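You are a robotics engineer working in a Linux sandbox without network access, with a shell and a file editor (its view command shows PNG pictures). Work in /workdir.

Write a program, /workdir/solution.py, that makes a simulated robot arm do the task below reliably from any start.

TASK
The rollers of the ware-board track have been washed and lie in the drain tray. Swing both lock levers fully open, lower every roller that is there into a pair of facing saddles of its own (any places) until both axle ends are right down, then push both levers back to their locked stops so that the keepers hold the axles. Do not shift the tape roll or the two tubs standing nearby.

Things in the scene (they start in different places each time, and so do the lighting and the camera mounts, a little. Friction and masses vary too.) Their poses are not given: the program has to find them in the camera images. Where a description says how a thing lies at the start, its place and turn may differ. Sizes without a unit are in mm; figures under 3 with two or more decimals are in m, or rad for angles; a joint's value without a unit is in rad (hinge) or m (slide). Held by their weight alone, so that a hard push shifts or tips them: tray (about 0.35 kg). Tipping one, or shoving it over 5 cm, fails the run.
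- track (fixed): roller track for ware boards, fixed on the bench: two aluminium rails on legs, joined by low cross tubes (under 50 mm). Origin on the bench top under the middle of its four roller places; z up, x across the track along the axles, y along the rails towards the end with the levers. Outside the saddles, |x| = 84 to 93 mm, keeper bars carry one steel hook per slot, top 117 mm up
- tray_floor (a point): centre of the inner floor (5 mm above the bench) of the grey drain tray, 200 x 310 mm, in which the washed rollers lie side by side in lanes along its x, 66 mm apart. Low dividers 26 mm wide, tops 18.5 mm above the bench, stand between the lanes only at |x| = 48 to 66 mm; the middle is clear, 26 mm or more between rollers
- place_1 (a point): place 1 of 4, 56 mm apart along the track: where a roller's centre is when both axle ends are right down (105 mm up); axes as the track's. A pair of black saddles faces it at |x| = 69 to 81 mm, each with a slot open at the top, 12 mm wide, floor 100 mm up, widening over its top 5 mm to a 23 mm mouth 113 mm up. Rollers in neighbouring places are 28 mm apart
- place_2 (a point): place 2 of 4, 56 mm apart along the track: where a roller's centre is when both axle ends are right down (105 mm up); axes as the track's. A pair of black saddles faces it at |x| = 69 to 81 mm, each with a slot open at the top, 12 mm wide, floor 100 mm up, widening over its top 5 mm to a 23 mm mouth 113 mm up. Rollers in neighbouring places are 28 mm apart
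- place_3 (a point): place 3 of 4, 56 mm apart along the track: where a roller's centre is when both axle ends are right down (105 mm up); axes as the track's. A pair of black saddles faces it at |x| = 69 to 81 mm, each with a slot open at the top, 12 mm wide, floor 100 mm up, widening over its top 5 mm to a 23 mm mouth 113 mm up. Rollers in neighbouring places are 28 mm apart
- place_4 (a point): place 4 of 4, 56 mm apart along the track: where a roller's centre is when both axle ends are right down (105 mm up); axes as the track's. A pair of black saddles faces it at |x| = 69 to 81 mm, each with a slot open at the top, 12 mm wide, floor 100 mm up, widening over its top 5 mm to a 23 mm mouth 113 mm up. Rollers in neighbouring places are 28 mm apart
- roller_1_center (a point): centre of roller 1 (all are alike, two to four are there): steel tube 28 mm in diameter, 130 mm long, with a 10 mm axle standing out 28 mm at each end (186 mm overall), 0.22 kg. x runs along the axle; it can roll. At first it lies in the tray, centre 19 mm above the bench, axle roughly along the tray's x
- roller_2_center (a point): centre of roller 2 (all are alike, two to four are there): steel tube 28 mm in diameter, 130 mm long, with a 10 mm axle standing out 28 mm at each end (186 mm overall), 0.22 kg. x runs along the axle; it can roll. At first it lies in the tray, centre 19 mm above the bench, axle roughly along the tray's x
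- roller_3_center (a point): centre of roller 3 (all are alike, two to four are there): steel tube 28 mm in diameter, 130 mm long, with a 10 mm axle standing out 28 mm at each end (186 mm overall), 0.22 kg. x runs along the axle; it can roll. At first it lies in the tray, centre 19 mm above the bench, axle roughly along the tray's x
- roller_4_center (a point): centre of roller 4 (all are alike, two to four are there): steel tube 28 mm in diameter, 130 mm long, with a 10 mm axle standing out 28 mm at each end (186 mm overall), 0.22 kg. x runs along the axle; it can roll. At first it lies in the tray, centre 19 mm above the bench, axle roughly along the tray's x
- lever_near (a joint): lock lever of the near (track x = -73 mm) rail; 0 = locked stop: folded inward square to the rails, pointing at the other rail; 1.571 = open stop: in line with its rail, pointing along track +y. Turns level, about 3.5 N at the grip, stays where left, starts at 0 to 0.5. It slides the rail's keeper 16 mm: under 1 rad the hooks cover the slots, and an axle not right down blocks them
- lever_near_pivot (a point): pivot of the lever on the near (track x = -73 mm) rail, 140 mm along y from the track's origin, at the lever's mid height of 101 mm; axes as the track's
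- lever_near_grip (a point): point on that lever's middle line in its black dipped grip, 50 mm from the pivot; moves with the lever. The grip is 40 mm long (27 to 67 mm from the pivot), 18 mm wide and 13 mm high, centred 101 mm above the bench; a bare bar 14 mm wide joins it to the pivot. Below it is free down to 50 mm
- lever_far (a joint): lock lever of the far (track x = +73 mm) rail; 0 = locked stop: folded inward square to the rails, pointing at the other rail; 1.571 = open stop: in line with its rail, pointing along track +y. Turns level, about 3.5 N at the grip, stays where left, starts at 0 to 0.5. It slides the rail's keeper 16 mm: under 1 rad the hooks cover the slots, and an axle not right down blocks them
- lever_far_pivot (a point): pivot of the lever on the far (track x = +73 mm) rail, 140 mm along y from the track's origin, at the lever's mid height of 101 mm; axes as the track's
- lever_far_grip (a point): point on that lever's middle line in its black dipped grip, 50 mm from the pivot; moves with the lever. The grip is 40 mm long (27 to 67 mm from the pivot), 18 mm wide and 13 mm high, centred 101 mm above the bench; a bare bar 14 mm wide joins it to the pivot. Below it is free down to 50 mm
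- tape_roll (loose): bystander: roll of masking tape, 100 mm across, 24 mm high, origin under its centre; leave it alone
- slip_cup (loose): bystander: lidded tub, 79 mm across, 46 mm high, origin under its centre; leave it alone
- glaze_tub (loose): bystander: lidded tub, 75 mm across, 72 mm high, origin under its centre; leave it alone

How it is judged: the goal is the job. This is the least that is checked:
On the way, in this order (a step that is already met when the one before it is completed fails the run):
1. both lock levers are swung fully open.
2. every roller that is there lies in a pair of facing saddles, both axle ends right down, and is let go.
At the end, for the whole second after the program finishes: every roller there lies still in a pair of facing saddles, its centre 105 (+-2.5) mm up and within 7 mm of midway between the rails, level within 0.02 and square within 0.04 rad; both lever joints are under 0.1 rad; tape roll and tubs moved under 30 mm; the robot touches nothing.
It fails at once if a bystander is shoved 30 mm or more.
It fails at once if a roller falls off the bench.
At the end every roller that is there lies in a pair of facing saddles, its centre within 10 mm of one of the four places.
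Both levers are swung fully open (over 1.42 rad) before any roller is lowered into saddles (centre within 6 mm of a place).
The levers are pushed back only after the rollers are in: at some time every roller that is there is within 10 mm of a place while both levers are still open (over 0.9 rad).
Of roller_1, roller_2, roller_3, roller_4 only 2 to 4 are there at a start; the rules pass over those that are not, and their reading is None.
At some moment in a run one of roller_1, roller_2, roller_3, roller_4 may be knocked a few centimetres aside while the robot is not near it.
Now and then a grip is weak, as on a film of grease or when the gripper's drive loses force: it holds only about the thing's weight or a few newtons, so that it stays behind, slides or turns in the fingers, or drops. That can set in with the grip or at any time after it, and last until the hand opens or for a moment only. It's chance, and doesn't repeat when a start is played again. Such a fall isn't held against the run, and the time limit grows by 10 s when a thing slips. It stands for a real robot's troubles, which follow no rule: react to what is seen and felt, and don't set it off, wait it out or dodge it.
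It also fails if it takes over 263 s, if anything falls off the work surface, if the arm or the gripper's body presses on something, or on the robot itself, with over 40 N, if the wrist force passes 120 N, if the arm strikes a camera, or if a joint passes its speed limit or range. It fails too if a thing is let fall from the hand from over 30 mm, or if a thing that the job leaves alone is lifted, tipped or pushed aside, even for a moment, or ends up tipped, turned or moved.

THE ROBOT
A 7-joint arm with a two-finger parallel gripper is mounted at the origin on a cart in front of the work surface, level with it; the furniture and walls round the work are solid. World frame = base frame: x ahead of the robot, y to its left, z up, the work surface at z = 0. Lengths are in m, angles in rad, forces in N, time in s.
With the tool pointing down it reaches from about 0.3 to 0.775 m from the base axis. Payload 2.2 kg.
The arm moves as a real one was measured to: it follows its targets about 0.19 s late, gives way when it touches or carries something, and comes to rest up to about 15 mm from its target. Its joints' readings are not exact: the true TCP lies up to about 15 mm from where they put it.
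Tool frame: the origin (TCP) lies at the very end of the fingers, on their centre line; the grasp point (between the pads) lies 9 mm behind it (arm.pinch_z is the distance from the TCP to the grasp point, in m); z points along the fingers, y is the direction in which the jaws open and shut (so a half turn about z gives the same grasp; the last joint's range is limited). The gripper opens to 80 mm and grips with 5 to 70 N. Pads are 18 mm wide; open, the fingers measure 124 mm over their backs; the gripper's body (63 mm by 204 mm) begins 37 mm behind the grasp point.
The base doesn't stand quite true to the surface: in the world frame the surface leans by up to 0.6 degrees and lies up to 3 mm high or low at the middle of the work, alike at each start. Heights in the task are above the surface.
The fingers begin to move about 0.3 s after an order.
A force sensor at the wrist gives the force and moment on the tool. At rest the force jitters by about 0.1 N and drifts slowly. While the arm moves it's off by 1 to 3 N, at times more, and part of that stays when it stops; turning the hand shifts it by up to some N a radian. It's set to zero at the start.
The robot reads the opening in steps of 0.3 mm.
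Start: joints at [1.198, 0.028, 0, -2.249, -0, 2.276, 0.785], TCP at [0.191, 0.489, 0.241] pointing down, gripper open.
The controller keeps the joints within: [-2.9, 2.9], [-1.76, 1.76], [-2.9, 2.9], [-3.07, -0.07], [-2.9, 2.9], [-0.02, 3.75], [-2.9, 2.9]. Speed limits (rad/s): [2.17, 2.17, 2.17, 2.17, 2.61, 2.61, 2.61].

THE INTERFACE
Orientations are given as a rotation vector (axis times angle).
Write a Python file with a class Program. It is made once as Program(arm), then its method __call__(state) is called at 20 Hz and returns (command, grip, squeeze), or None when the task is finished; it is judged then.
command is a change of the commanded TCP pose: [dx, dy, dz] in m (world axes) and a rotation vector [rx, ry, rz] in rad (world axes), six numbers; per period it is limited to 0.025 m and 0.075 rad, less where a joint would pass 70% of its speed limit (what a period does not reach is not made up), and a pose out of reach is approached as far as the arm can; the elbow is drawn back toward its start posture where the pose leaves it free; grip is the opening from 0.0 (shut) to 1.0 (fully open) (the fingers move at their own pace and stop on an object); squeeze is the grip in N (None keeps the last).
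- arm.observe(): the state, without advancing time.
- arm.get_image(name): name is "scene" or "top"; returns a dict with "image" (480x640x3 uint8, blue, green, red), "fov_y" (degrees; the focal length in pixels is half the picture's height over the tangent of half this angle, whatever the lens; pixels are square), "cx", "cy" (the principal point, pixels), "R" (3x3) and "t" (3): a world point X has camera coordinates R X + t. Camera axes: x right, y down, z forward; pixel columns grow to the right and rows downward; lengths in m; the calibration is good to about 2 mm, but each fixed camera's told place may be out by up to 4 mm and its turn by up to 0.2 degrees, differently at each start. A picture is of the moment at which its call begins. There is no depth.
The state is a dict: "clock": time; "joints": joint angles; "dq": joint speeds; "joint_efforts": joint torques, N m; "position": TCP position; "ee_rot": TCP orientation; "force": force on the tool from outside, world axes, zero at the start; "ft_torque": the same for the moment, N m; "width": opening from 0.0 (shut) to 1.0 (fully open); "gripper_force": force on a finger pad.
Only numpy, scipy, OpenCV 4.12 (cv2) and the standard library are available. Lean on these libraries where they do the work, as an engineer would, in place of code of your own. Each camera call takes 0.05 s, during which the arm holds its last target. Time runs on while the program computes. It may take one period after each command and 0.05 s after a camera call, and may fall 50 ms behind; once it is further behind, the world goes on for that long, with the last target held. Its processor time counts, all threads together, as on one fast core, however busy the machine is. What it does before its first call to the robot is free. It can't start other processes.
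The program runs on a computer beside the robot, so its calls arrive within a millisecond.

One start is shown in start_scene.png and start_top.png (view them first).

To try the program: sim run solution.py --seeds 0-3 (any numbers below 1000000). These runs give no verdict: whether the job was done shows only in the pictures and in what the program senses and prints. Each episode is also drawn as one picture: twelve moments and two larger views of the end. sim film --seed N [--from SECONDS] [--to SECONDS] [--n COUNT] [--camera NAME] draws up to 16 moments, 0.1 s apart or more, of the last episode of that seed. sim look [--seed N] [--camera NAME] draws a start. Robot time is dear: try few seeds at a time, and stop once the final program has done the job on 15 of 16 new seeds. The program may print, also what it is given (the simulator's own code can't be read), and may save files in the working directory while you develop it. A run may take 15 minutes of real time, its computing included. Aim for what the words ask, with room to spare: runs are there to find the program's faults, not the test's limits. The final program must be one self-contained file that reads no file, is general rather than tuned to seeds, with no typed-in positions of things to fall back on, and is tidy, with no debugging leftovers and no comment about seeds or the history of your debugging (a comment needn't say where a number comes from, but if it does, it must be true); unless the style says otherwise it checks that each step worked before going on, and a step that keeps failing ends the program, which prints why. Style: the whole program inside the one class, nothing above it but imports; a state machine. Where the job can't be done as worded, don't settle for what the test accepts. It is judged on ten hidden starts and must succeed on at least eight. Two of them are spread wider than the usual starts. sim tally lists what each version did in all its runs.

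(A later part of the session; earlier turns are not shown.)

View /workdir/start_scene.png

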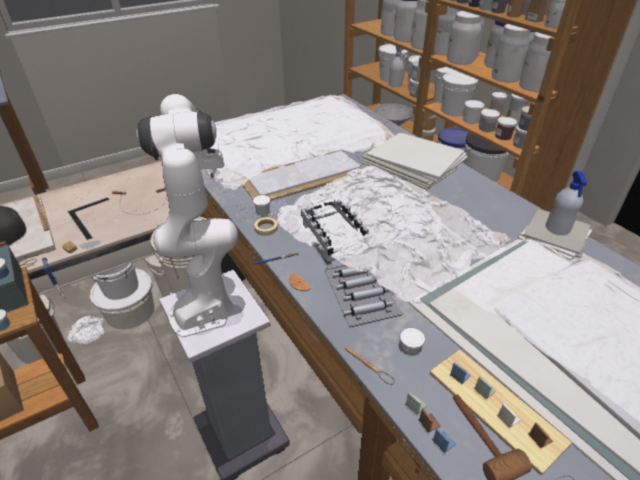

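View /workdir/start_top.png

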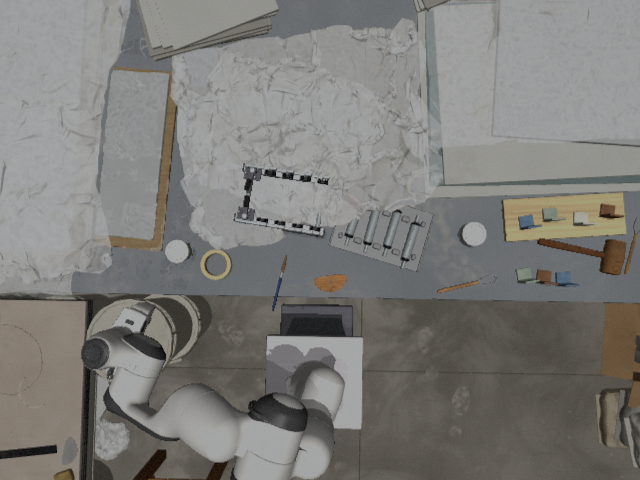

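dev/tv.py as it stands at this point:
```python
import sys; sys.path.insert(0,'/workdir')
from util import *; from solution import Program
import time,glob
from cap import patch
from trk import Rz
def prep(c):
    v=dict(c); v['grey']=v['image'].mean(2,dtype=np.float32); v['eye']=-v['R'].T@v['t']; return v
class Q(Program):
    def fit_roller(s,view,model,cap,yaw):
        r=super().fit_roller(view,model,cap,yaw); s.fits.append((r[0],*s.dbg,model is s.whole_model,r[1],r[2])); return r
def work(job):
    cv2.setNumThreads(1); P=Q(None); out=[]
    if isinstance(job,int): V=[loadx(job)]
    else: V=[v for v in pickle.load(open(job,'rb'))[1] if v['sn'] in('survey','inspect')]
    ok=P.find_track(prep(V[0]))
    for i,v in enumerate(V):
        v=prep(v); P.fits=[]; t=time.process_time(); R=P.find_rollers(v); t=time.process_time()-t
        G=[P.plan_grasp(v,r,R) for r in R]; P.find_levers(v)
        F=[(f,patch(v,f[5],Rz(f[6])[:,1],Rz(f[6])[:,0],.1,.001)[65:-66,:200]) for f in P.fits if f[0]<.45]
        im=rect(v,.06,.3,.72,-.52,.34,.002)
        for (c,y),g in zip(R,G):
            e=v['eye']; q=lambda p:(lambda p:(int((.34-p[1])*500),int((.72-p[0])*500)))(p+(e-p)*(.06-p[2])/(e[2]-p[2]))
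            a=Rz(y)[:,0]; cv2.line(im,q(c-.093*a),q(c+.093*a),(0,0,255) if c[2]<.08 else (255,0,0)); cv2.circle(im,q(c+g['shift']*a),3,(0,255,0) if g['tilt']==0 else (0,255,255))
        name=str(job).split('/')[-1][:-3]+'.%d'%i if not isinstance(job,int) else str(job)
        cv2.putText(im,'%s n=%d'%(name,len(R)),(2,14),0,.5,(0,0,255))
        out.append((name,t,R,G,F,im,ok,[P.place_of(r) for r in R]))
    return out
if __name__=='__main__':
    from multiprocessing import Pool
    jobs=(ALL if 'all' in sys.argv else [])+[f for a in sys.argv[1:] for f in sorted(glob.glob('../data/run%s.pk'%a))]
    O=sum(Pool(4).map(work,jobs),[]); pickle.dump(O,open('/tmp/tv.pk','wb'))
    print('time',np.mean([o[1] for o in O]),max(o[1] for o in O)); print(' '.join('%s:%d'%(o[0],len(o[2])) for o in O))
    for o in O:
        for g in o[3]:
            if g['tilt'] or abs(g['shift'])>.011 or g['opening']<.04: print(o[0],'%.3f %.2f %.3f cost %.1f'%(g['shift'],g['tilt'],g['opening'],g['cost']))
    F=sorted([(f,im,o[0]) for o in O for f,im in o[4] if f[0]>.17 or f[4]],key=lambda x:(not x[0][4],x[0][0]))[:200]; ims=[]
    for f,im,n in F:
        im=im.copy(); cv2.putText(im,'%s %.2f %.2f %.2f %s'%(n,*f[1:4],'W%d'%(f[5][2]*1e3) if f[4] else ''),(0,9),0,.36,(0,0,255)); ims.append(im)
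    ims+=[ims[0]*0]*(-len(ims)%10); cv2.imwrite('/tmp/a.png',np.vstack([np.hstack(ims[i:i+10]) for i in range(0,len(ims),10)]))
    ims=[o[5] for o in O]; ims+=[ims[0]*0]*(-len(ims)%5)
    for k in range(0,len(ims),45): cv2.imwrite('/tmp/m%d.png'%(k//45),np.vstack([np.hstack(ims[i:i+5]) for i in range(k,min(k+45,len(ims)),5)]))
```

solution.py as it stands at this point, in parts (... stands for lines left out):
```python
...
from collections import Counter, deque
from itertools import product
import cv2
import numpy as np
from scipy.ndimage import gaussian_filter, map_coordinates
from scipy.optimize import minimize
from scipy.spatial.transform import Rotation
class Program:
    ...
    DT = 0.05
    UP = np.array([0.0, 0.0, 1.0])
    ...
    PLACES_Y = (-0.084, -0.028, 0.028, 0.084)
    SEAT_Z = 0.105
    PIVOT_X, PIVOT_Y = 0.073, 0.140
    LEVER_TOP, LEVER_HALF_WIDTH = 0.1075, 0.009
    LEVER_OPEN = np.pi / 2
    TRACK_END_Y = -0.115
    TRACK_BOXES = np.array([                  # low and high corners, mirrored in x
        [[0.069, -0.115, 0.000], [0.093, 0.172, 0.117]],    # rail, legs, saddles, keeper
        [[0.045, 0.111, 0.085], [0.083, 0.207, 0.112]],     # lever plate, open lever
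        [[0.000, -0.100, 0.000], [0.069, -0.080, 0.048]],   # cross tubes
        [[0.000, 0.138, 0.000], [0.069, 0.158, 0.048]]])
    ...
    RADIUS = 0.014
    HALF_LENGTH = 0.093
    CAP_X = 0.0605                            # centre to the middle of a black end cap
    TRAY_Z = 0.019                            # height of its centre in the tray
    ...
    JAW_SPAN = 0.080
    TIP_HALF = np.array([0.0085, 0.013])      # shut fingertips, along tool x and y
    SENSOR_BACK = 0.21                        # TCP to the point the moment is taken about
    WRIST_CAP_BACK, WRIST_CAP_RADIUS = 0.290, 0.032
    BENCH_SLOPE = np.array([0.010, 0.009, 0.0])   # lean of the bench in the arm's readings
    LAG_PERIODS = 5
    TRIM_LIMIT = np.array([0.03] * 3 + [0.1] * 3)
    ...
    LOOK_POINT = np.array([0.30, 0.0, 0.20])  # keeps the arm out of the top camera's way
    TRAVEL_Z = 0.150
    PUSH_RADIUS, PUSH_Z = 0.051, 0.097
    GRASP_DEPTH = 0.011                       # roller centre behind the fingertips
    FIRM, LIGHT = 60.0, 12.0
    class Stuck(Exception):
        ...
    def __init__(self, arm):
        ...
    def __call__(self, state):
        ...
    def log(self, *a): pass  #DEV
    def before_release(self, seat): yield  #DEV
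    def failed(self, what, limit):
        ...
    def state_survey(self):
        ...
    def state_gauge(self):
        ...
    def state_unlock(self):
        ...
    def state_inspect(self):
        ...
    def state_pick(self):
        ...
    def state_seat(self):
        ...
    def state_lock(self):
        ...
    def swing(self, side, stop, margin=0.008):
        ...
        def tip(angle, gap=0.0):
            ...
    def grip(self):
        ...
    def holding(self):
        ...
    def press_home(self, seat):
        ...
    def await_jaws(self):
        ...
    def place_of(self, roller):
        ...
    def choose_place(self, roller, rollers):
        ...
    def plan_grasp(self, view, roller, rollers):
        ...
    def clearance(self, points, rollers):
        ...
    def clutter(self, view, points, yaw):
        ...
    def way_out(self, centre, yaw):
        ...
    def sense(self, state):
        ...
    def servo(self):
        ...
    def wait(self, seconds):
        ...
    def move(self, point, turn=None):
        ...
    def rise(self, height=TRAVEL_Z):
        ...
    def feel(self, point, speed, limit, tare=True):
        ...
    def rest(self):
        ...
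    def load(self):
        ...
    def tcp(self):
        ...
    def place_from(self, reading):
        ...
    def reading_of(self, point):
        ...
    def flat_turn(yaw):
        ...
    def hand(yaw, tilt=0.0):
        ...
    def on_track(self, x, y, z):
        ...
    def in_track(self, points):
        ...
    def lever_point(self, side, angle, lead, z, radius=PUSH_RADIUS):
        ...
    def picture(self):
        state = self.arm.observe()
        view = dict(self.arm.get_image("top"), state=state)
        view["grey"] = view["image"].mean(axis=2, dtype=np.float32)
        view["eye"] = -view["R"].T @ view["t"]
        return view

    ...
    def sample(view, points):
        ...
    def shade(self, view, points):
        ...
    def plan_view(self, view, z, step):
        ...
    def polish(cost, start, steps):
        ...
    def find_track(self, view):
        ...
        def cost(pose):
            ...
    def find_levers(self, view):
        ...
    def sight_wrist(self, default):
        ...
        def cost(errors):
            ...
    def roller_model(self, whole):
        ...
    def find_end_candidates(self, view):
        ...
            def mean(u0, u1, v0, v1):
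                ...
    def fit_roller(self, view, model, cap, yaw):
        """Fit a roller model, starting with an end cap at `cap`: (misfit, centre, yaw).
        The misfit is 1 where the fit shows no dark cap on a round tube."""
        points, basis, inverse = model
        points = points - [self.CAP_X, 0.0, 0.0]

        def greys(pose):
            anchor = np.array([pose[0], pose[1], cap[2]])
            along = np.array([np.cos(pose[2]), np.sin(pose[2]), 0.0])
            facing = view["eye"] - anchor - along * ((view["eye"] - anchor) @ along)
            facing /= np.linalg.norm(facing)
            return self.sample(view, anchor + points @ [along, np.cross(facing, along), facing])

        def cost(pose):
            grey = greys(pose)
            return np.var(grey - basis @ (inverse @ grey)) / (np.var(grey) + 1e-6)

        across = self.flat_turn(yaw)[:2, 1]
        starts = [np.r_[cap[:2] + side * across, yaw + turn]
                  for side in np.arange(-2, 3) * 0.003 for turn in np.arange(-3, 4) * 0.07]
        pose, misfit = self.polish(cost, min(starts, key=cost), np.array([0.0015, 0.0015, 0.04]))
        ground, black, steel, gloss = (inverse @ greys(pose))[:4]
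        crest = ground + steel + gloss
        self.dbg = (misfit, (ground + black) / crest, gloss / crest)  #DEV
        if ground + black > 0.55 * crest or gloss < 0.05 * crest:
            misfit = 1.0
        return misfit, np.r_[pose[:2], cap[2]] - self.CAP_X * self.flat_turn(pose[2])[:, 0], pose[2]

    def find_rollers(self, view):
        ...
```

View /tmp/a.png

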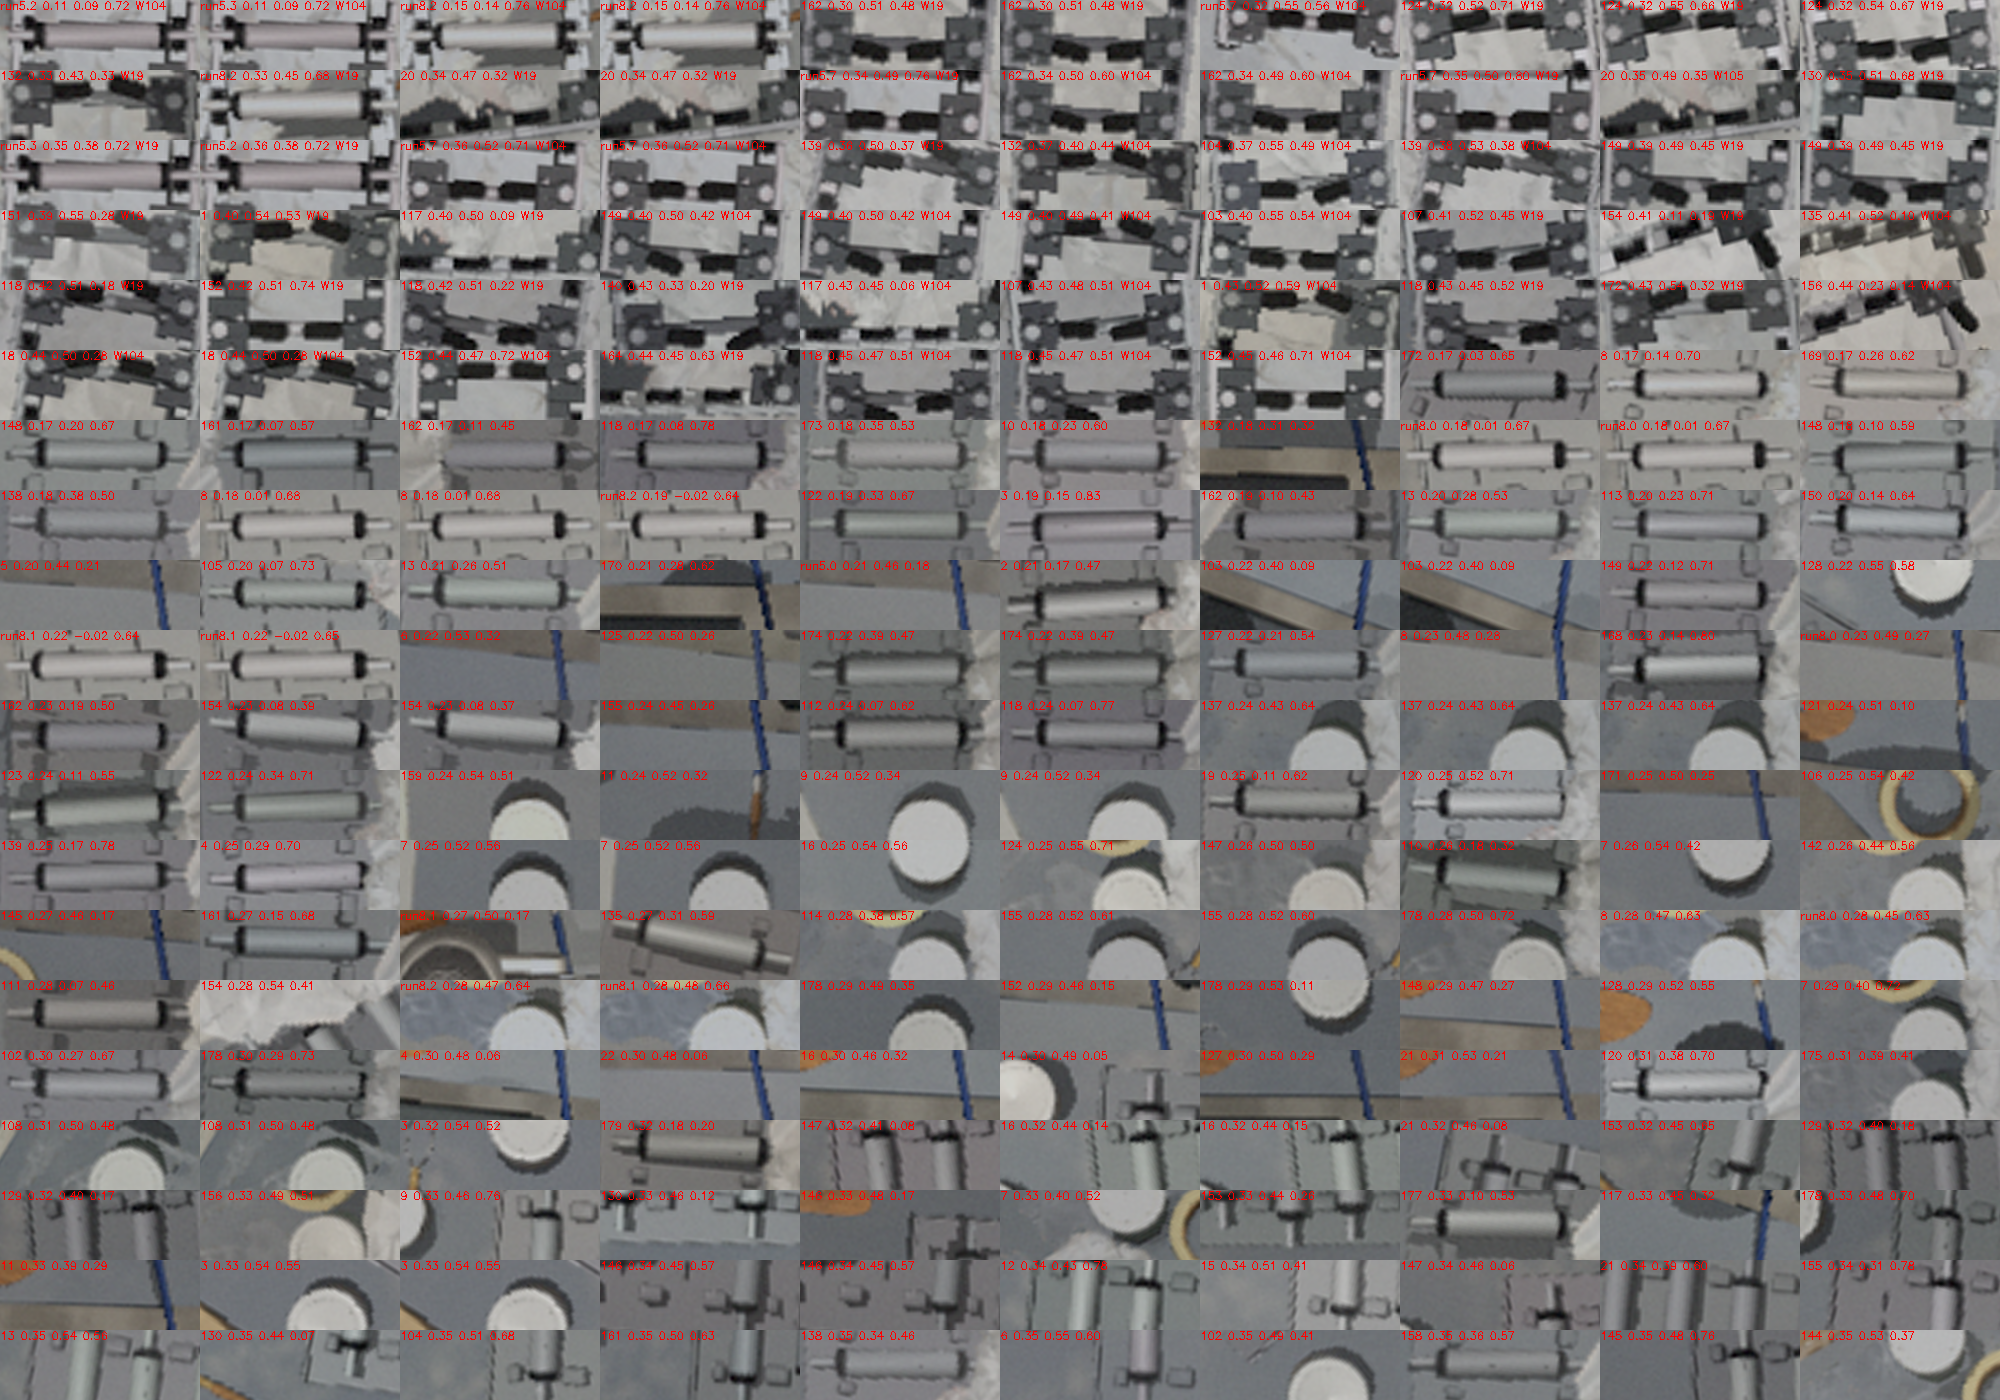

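```bash
cd /workdir; cat > dev/ed.py <<'E'
class Ed:
    def __init__(s): s.s=open('/workdir/solution.py').read()
    def rep(s,a,b,new):
        i=s.s.index(a); j=s.s.index(b,i) if b else len(s.s); s.s=s.s[:i]+new+s.s[j:]
    def sub(s,a,new):
        assert s.s.count(a)==1,(a,s.s.count(a)); s.s=s.s.replace(a,new)
    def save(s): open('/workdir/solution.py','w').write(s.s)
E
cd dev; python3 - <<'E'
from ed import Ed
e=Ed()
e.sub('view["image"].mean(axis=2, dtype=np.float32)','view["image"].max(axis=2).astype(np.float32)   # only black things are dark')
e.rep('        pose, misfit = self.polish(cost, min(starts',None,'''        pose, _ = self.polish(cost, min(starts, key=cost), np.array([0.0015, 0.0015, 0.04]))
        grey = greys(pose)
        weights = inverse @ grey
        black, crest, gloss = weights[0] + weights[1], weights[0] + weights[2] + weights[3], weights[3]
        misfit = np.std(grey - basis @ weights) / max(crest - black, 1.0)
        self.dbg = (misfit, black / crest, gloss / crest)  #DEV
        if black > 0.55 * crest or gloss < 0.05 * crest:
            misfit = 1.0
        return misfit, np.r_[pose[:2], cap[2]] - self.CAP_X * self.flat_turn(pose[2])[:, 0], pose[2]

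    def find_track_candidates(self, view):
        """Places on the track that correlate best with a whole roller: (end cap, outward yaw)."""
        points, basis, _ = self.whole_model
        solid = basis[:, 1] + basis[:, 2] > 0.7
        tones = basis[solid] @ [0.0, 0.15, 0.4, 0.6, 0.0, 0.0]
        step, half = 0.002, 44
        x, y = np.mgrid[-0.160:0.160:step, -0.240:0.260:step]
        grid = self.on_track(x, y, self.SEAT_Z)
        image = self.sample(view, grid)
        yaws = np.arange(40) * np.pi / 40
        scores = []
        for yaw in yaws:
            cells = tuple(np.round(points[solid] @ self.flat_turn(yaw).T / step).astype(int).T[:2] + half)
            template, mask = np.zeros((2, 2 * half + 1, 2 * half + 1), np.float32)
            template[cells], mask[cells] = tones, 1.0
            scores.append(np.nan_to_num(cv2.matchTemplate(image, template, cv2.TM_CCOEFF_NORMED, mask=mask)))
        best, heading = np.max(scores, axis=0), yaws[np.argmax(scores, axis=0)] + self.yaw
        peaks = (best == cv2.dilate(best, np.ones((9, 9)))) & (best > 0.6)
        self.dbg2 = np.sort(best[peaks])  #DEV
        return [(centre + self.CAP_X * self.flat_turn(yaw)[:, 0], yaw)
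                for centre, yaw in zip(grid[half:-half, half:-half][peaks], heading[peaks])]

    def find_rollers(self, view):
        """All rollers in the picture, as (centre, yaw). One end is enough away from the track,
        where the other may be hidden; on the track, whose parts look alike, the whole must fit."""
        def at_height(point, z):
            return point + (view["eye"] - point) * (z - point[2]) / (view["eye"][2] - point[2])

        fits = []
        for cap, yaw in self.find_track_candidates(view):
            fits += [self.fit_roller(view, self.whole_model, at_height(cap, z), yaw)
                     for z in (self.SEAT_Z, self.TRAY_Z)]
        for cap, yaw in self.find_end_candidates(view):
            x, y, _ = self.in_track(at_height(cap, self.SEAT_Z))
            if abs(x) > 0.12 or not self.TRACK_END_Y - 0.010 < y < 0.23:
                fits.append(self.fit_roller(view, self.end_model, at_height(cap, self.TRAY_Z), yaw))
        found = []
        for misfit, centre, yaw in sorted(fits, key=lambda f: f[0]):
            if misfit > 0.12:
                break
            cap = centre + self.CAP_X * self.flat_turn(yaw)[:, 0]
            twin = next((r for r in found
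                         if np.linalg.norm(at_height(centre, r["centre"][2]) - r["centre"]) < 0.022), None)
            if twin is None:
                found.append(dict(centre=centre, cap=cap, yaw=yaw))
            elif abs(np.linalg.norm(twin["cap"] - cap) - 2 * self.CAP_X) < 0.006:
                span = twin["cap"] - cap
                twin.update(centre=cap + span / 2, yaw=np.arctan2(span[1], span[0]))
        return [(r["centre"], (r["yaw"] + 1.2) % np.pi - 1.2) for r in found]
''')
e.save()
E
sed -i "s/v\['image'\].mean(2,dtype=np.float32)/v['image'].max(2).astype(np.float32)/; s/if f\[0\]<.45/if f[0]<.25/; s/if f\[0\]>.17 or f\[4\]/if f[0]>.09 or f[4]/; s/'%s %.2f %.2f %.2f %s'/'%s %.3f %.2f %.2f %s'/; s/            if g\['tilt'\] or/            if 'plans' in sys.argv and (g['tilt'] or/; s/g\['opening'\]<.04:/g['opening']<.04):/" tv.py; OMP_NUM_THREADS=1 python3 tv.py all 5 8
```

View /tmp/a.png

```text
time 0.4098363422782608 0.7179340490000001
0:3 1:4 2:4 3:3 4:3 5:4 6:3 7:3 8:2 9:4 10:2 11:3 12:4 13:4 14:2 15:4 16:3 17:4 18:2 19:3 20:2 21:4 22:4 23:2 100:4 101:4 102:3 103:3 104:3 105:2 106:2 107:3 108:4 109:2 110:3 111:4 112:2 113:2 114:2 115:3 116:2 117:4 118:3 119:4 120:3 121:3 122:4 123:2 124:3 125:2 126:4 127:4 128:4 129:4 130:2 131:3 132:3 133:4 134:4 135:3 136:2 137:4 138:4 139:4 140:3 141:2 142:4 143:3 144:4 145:3 146:2 147:3 148:3 149:4 150:4 151:2 152:4 153:3 154:4 155:3 156:4 157:4 158:2 159:3 160:2 161:4 162:2 163:4 164:4 165:3 166:4 167:4 168:3 169:3 170:2 171:2 172:2 173:2 174:3 175:2 176:3 177:3 178:3 179:3 run5.0:4 run5.1:4 run5.2:4 run5.3:4 run5.4:4 run5.5:4 run5.6:4 run5.7:4 run8.0:2 run8.1:2 run8.2:2
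```

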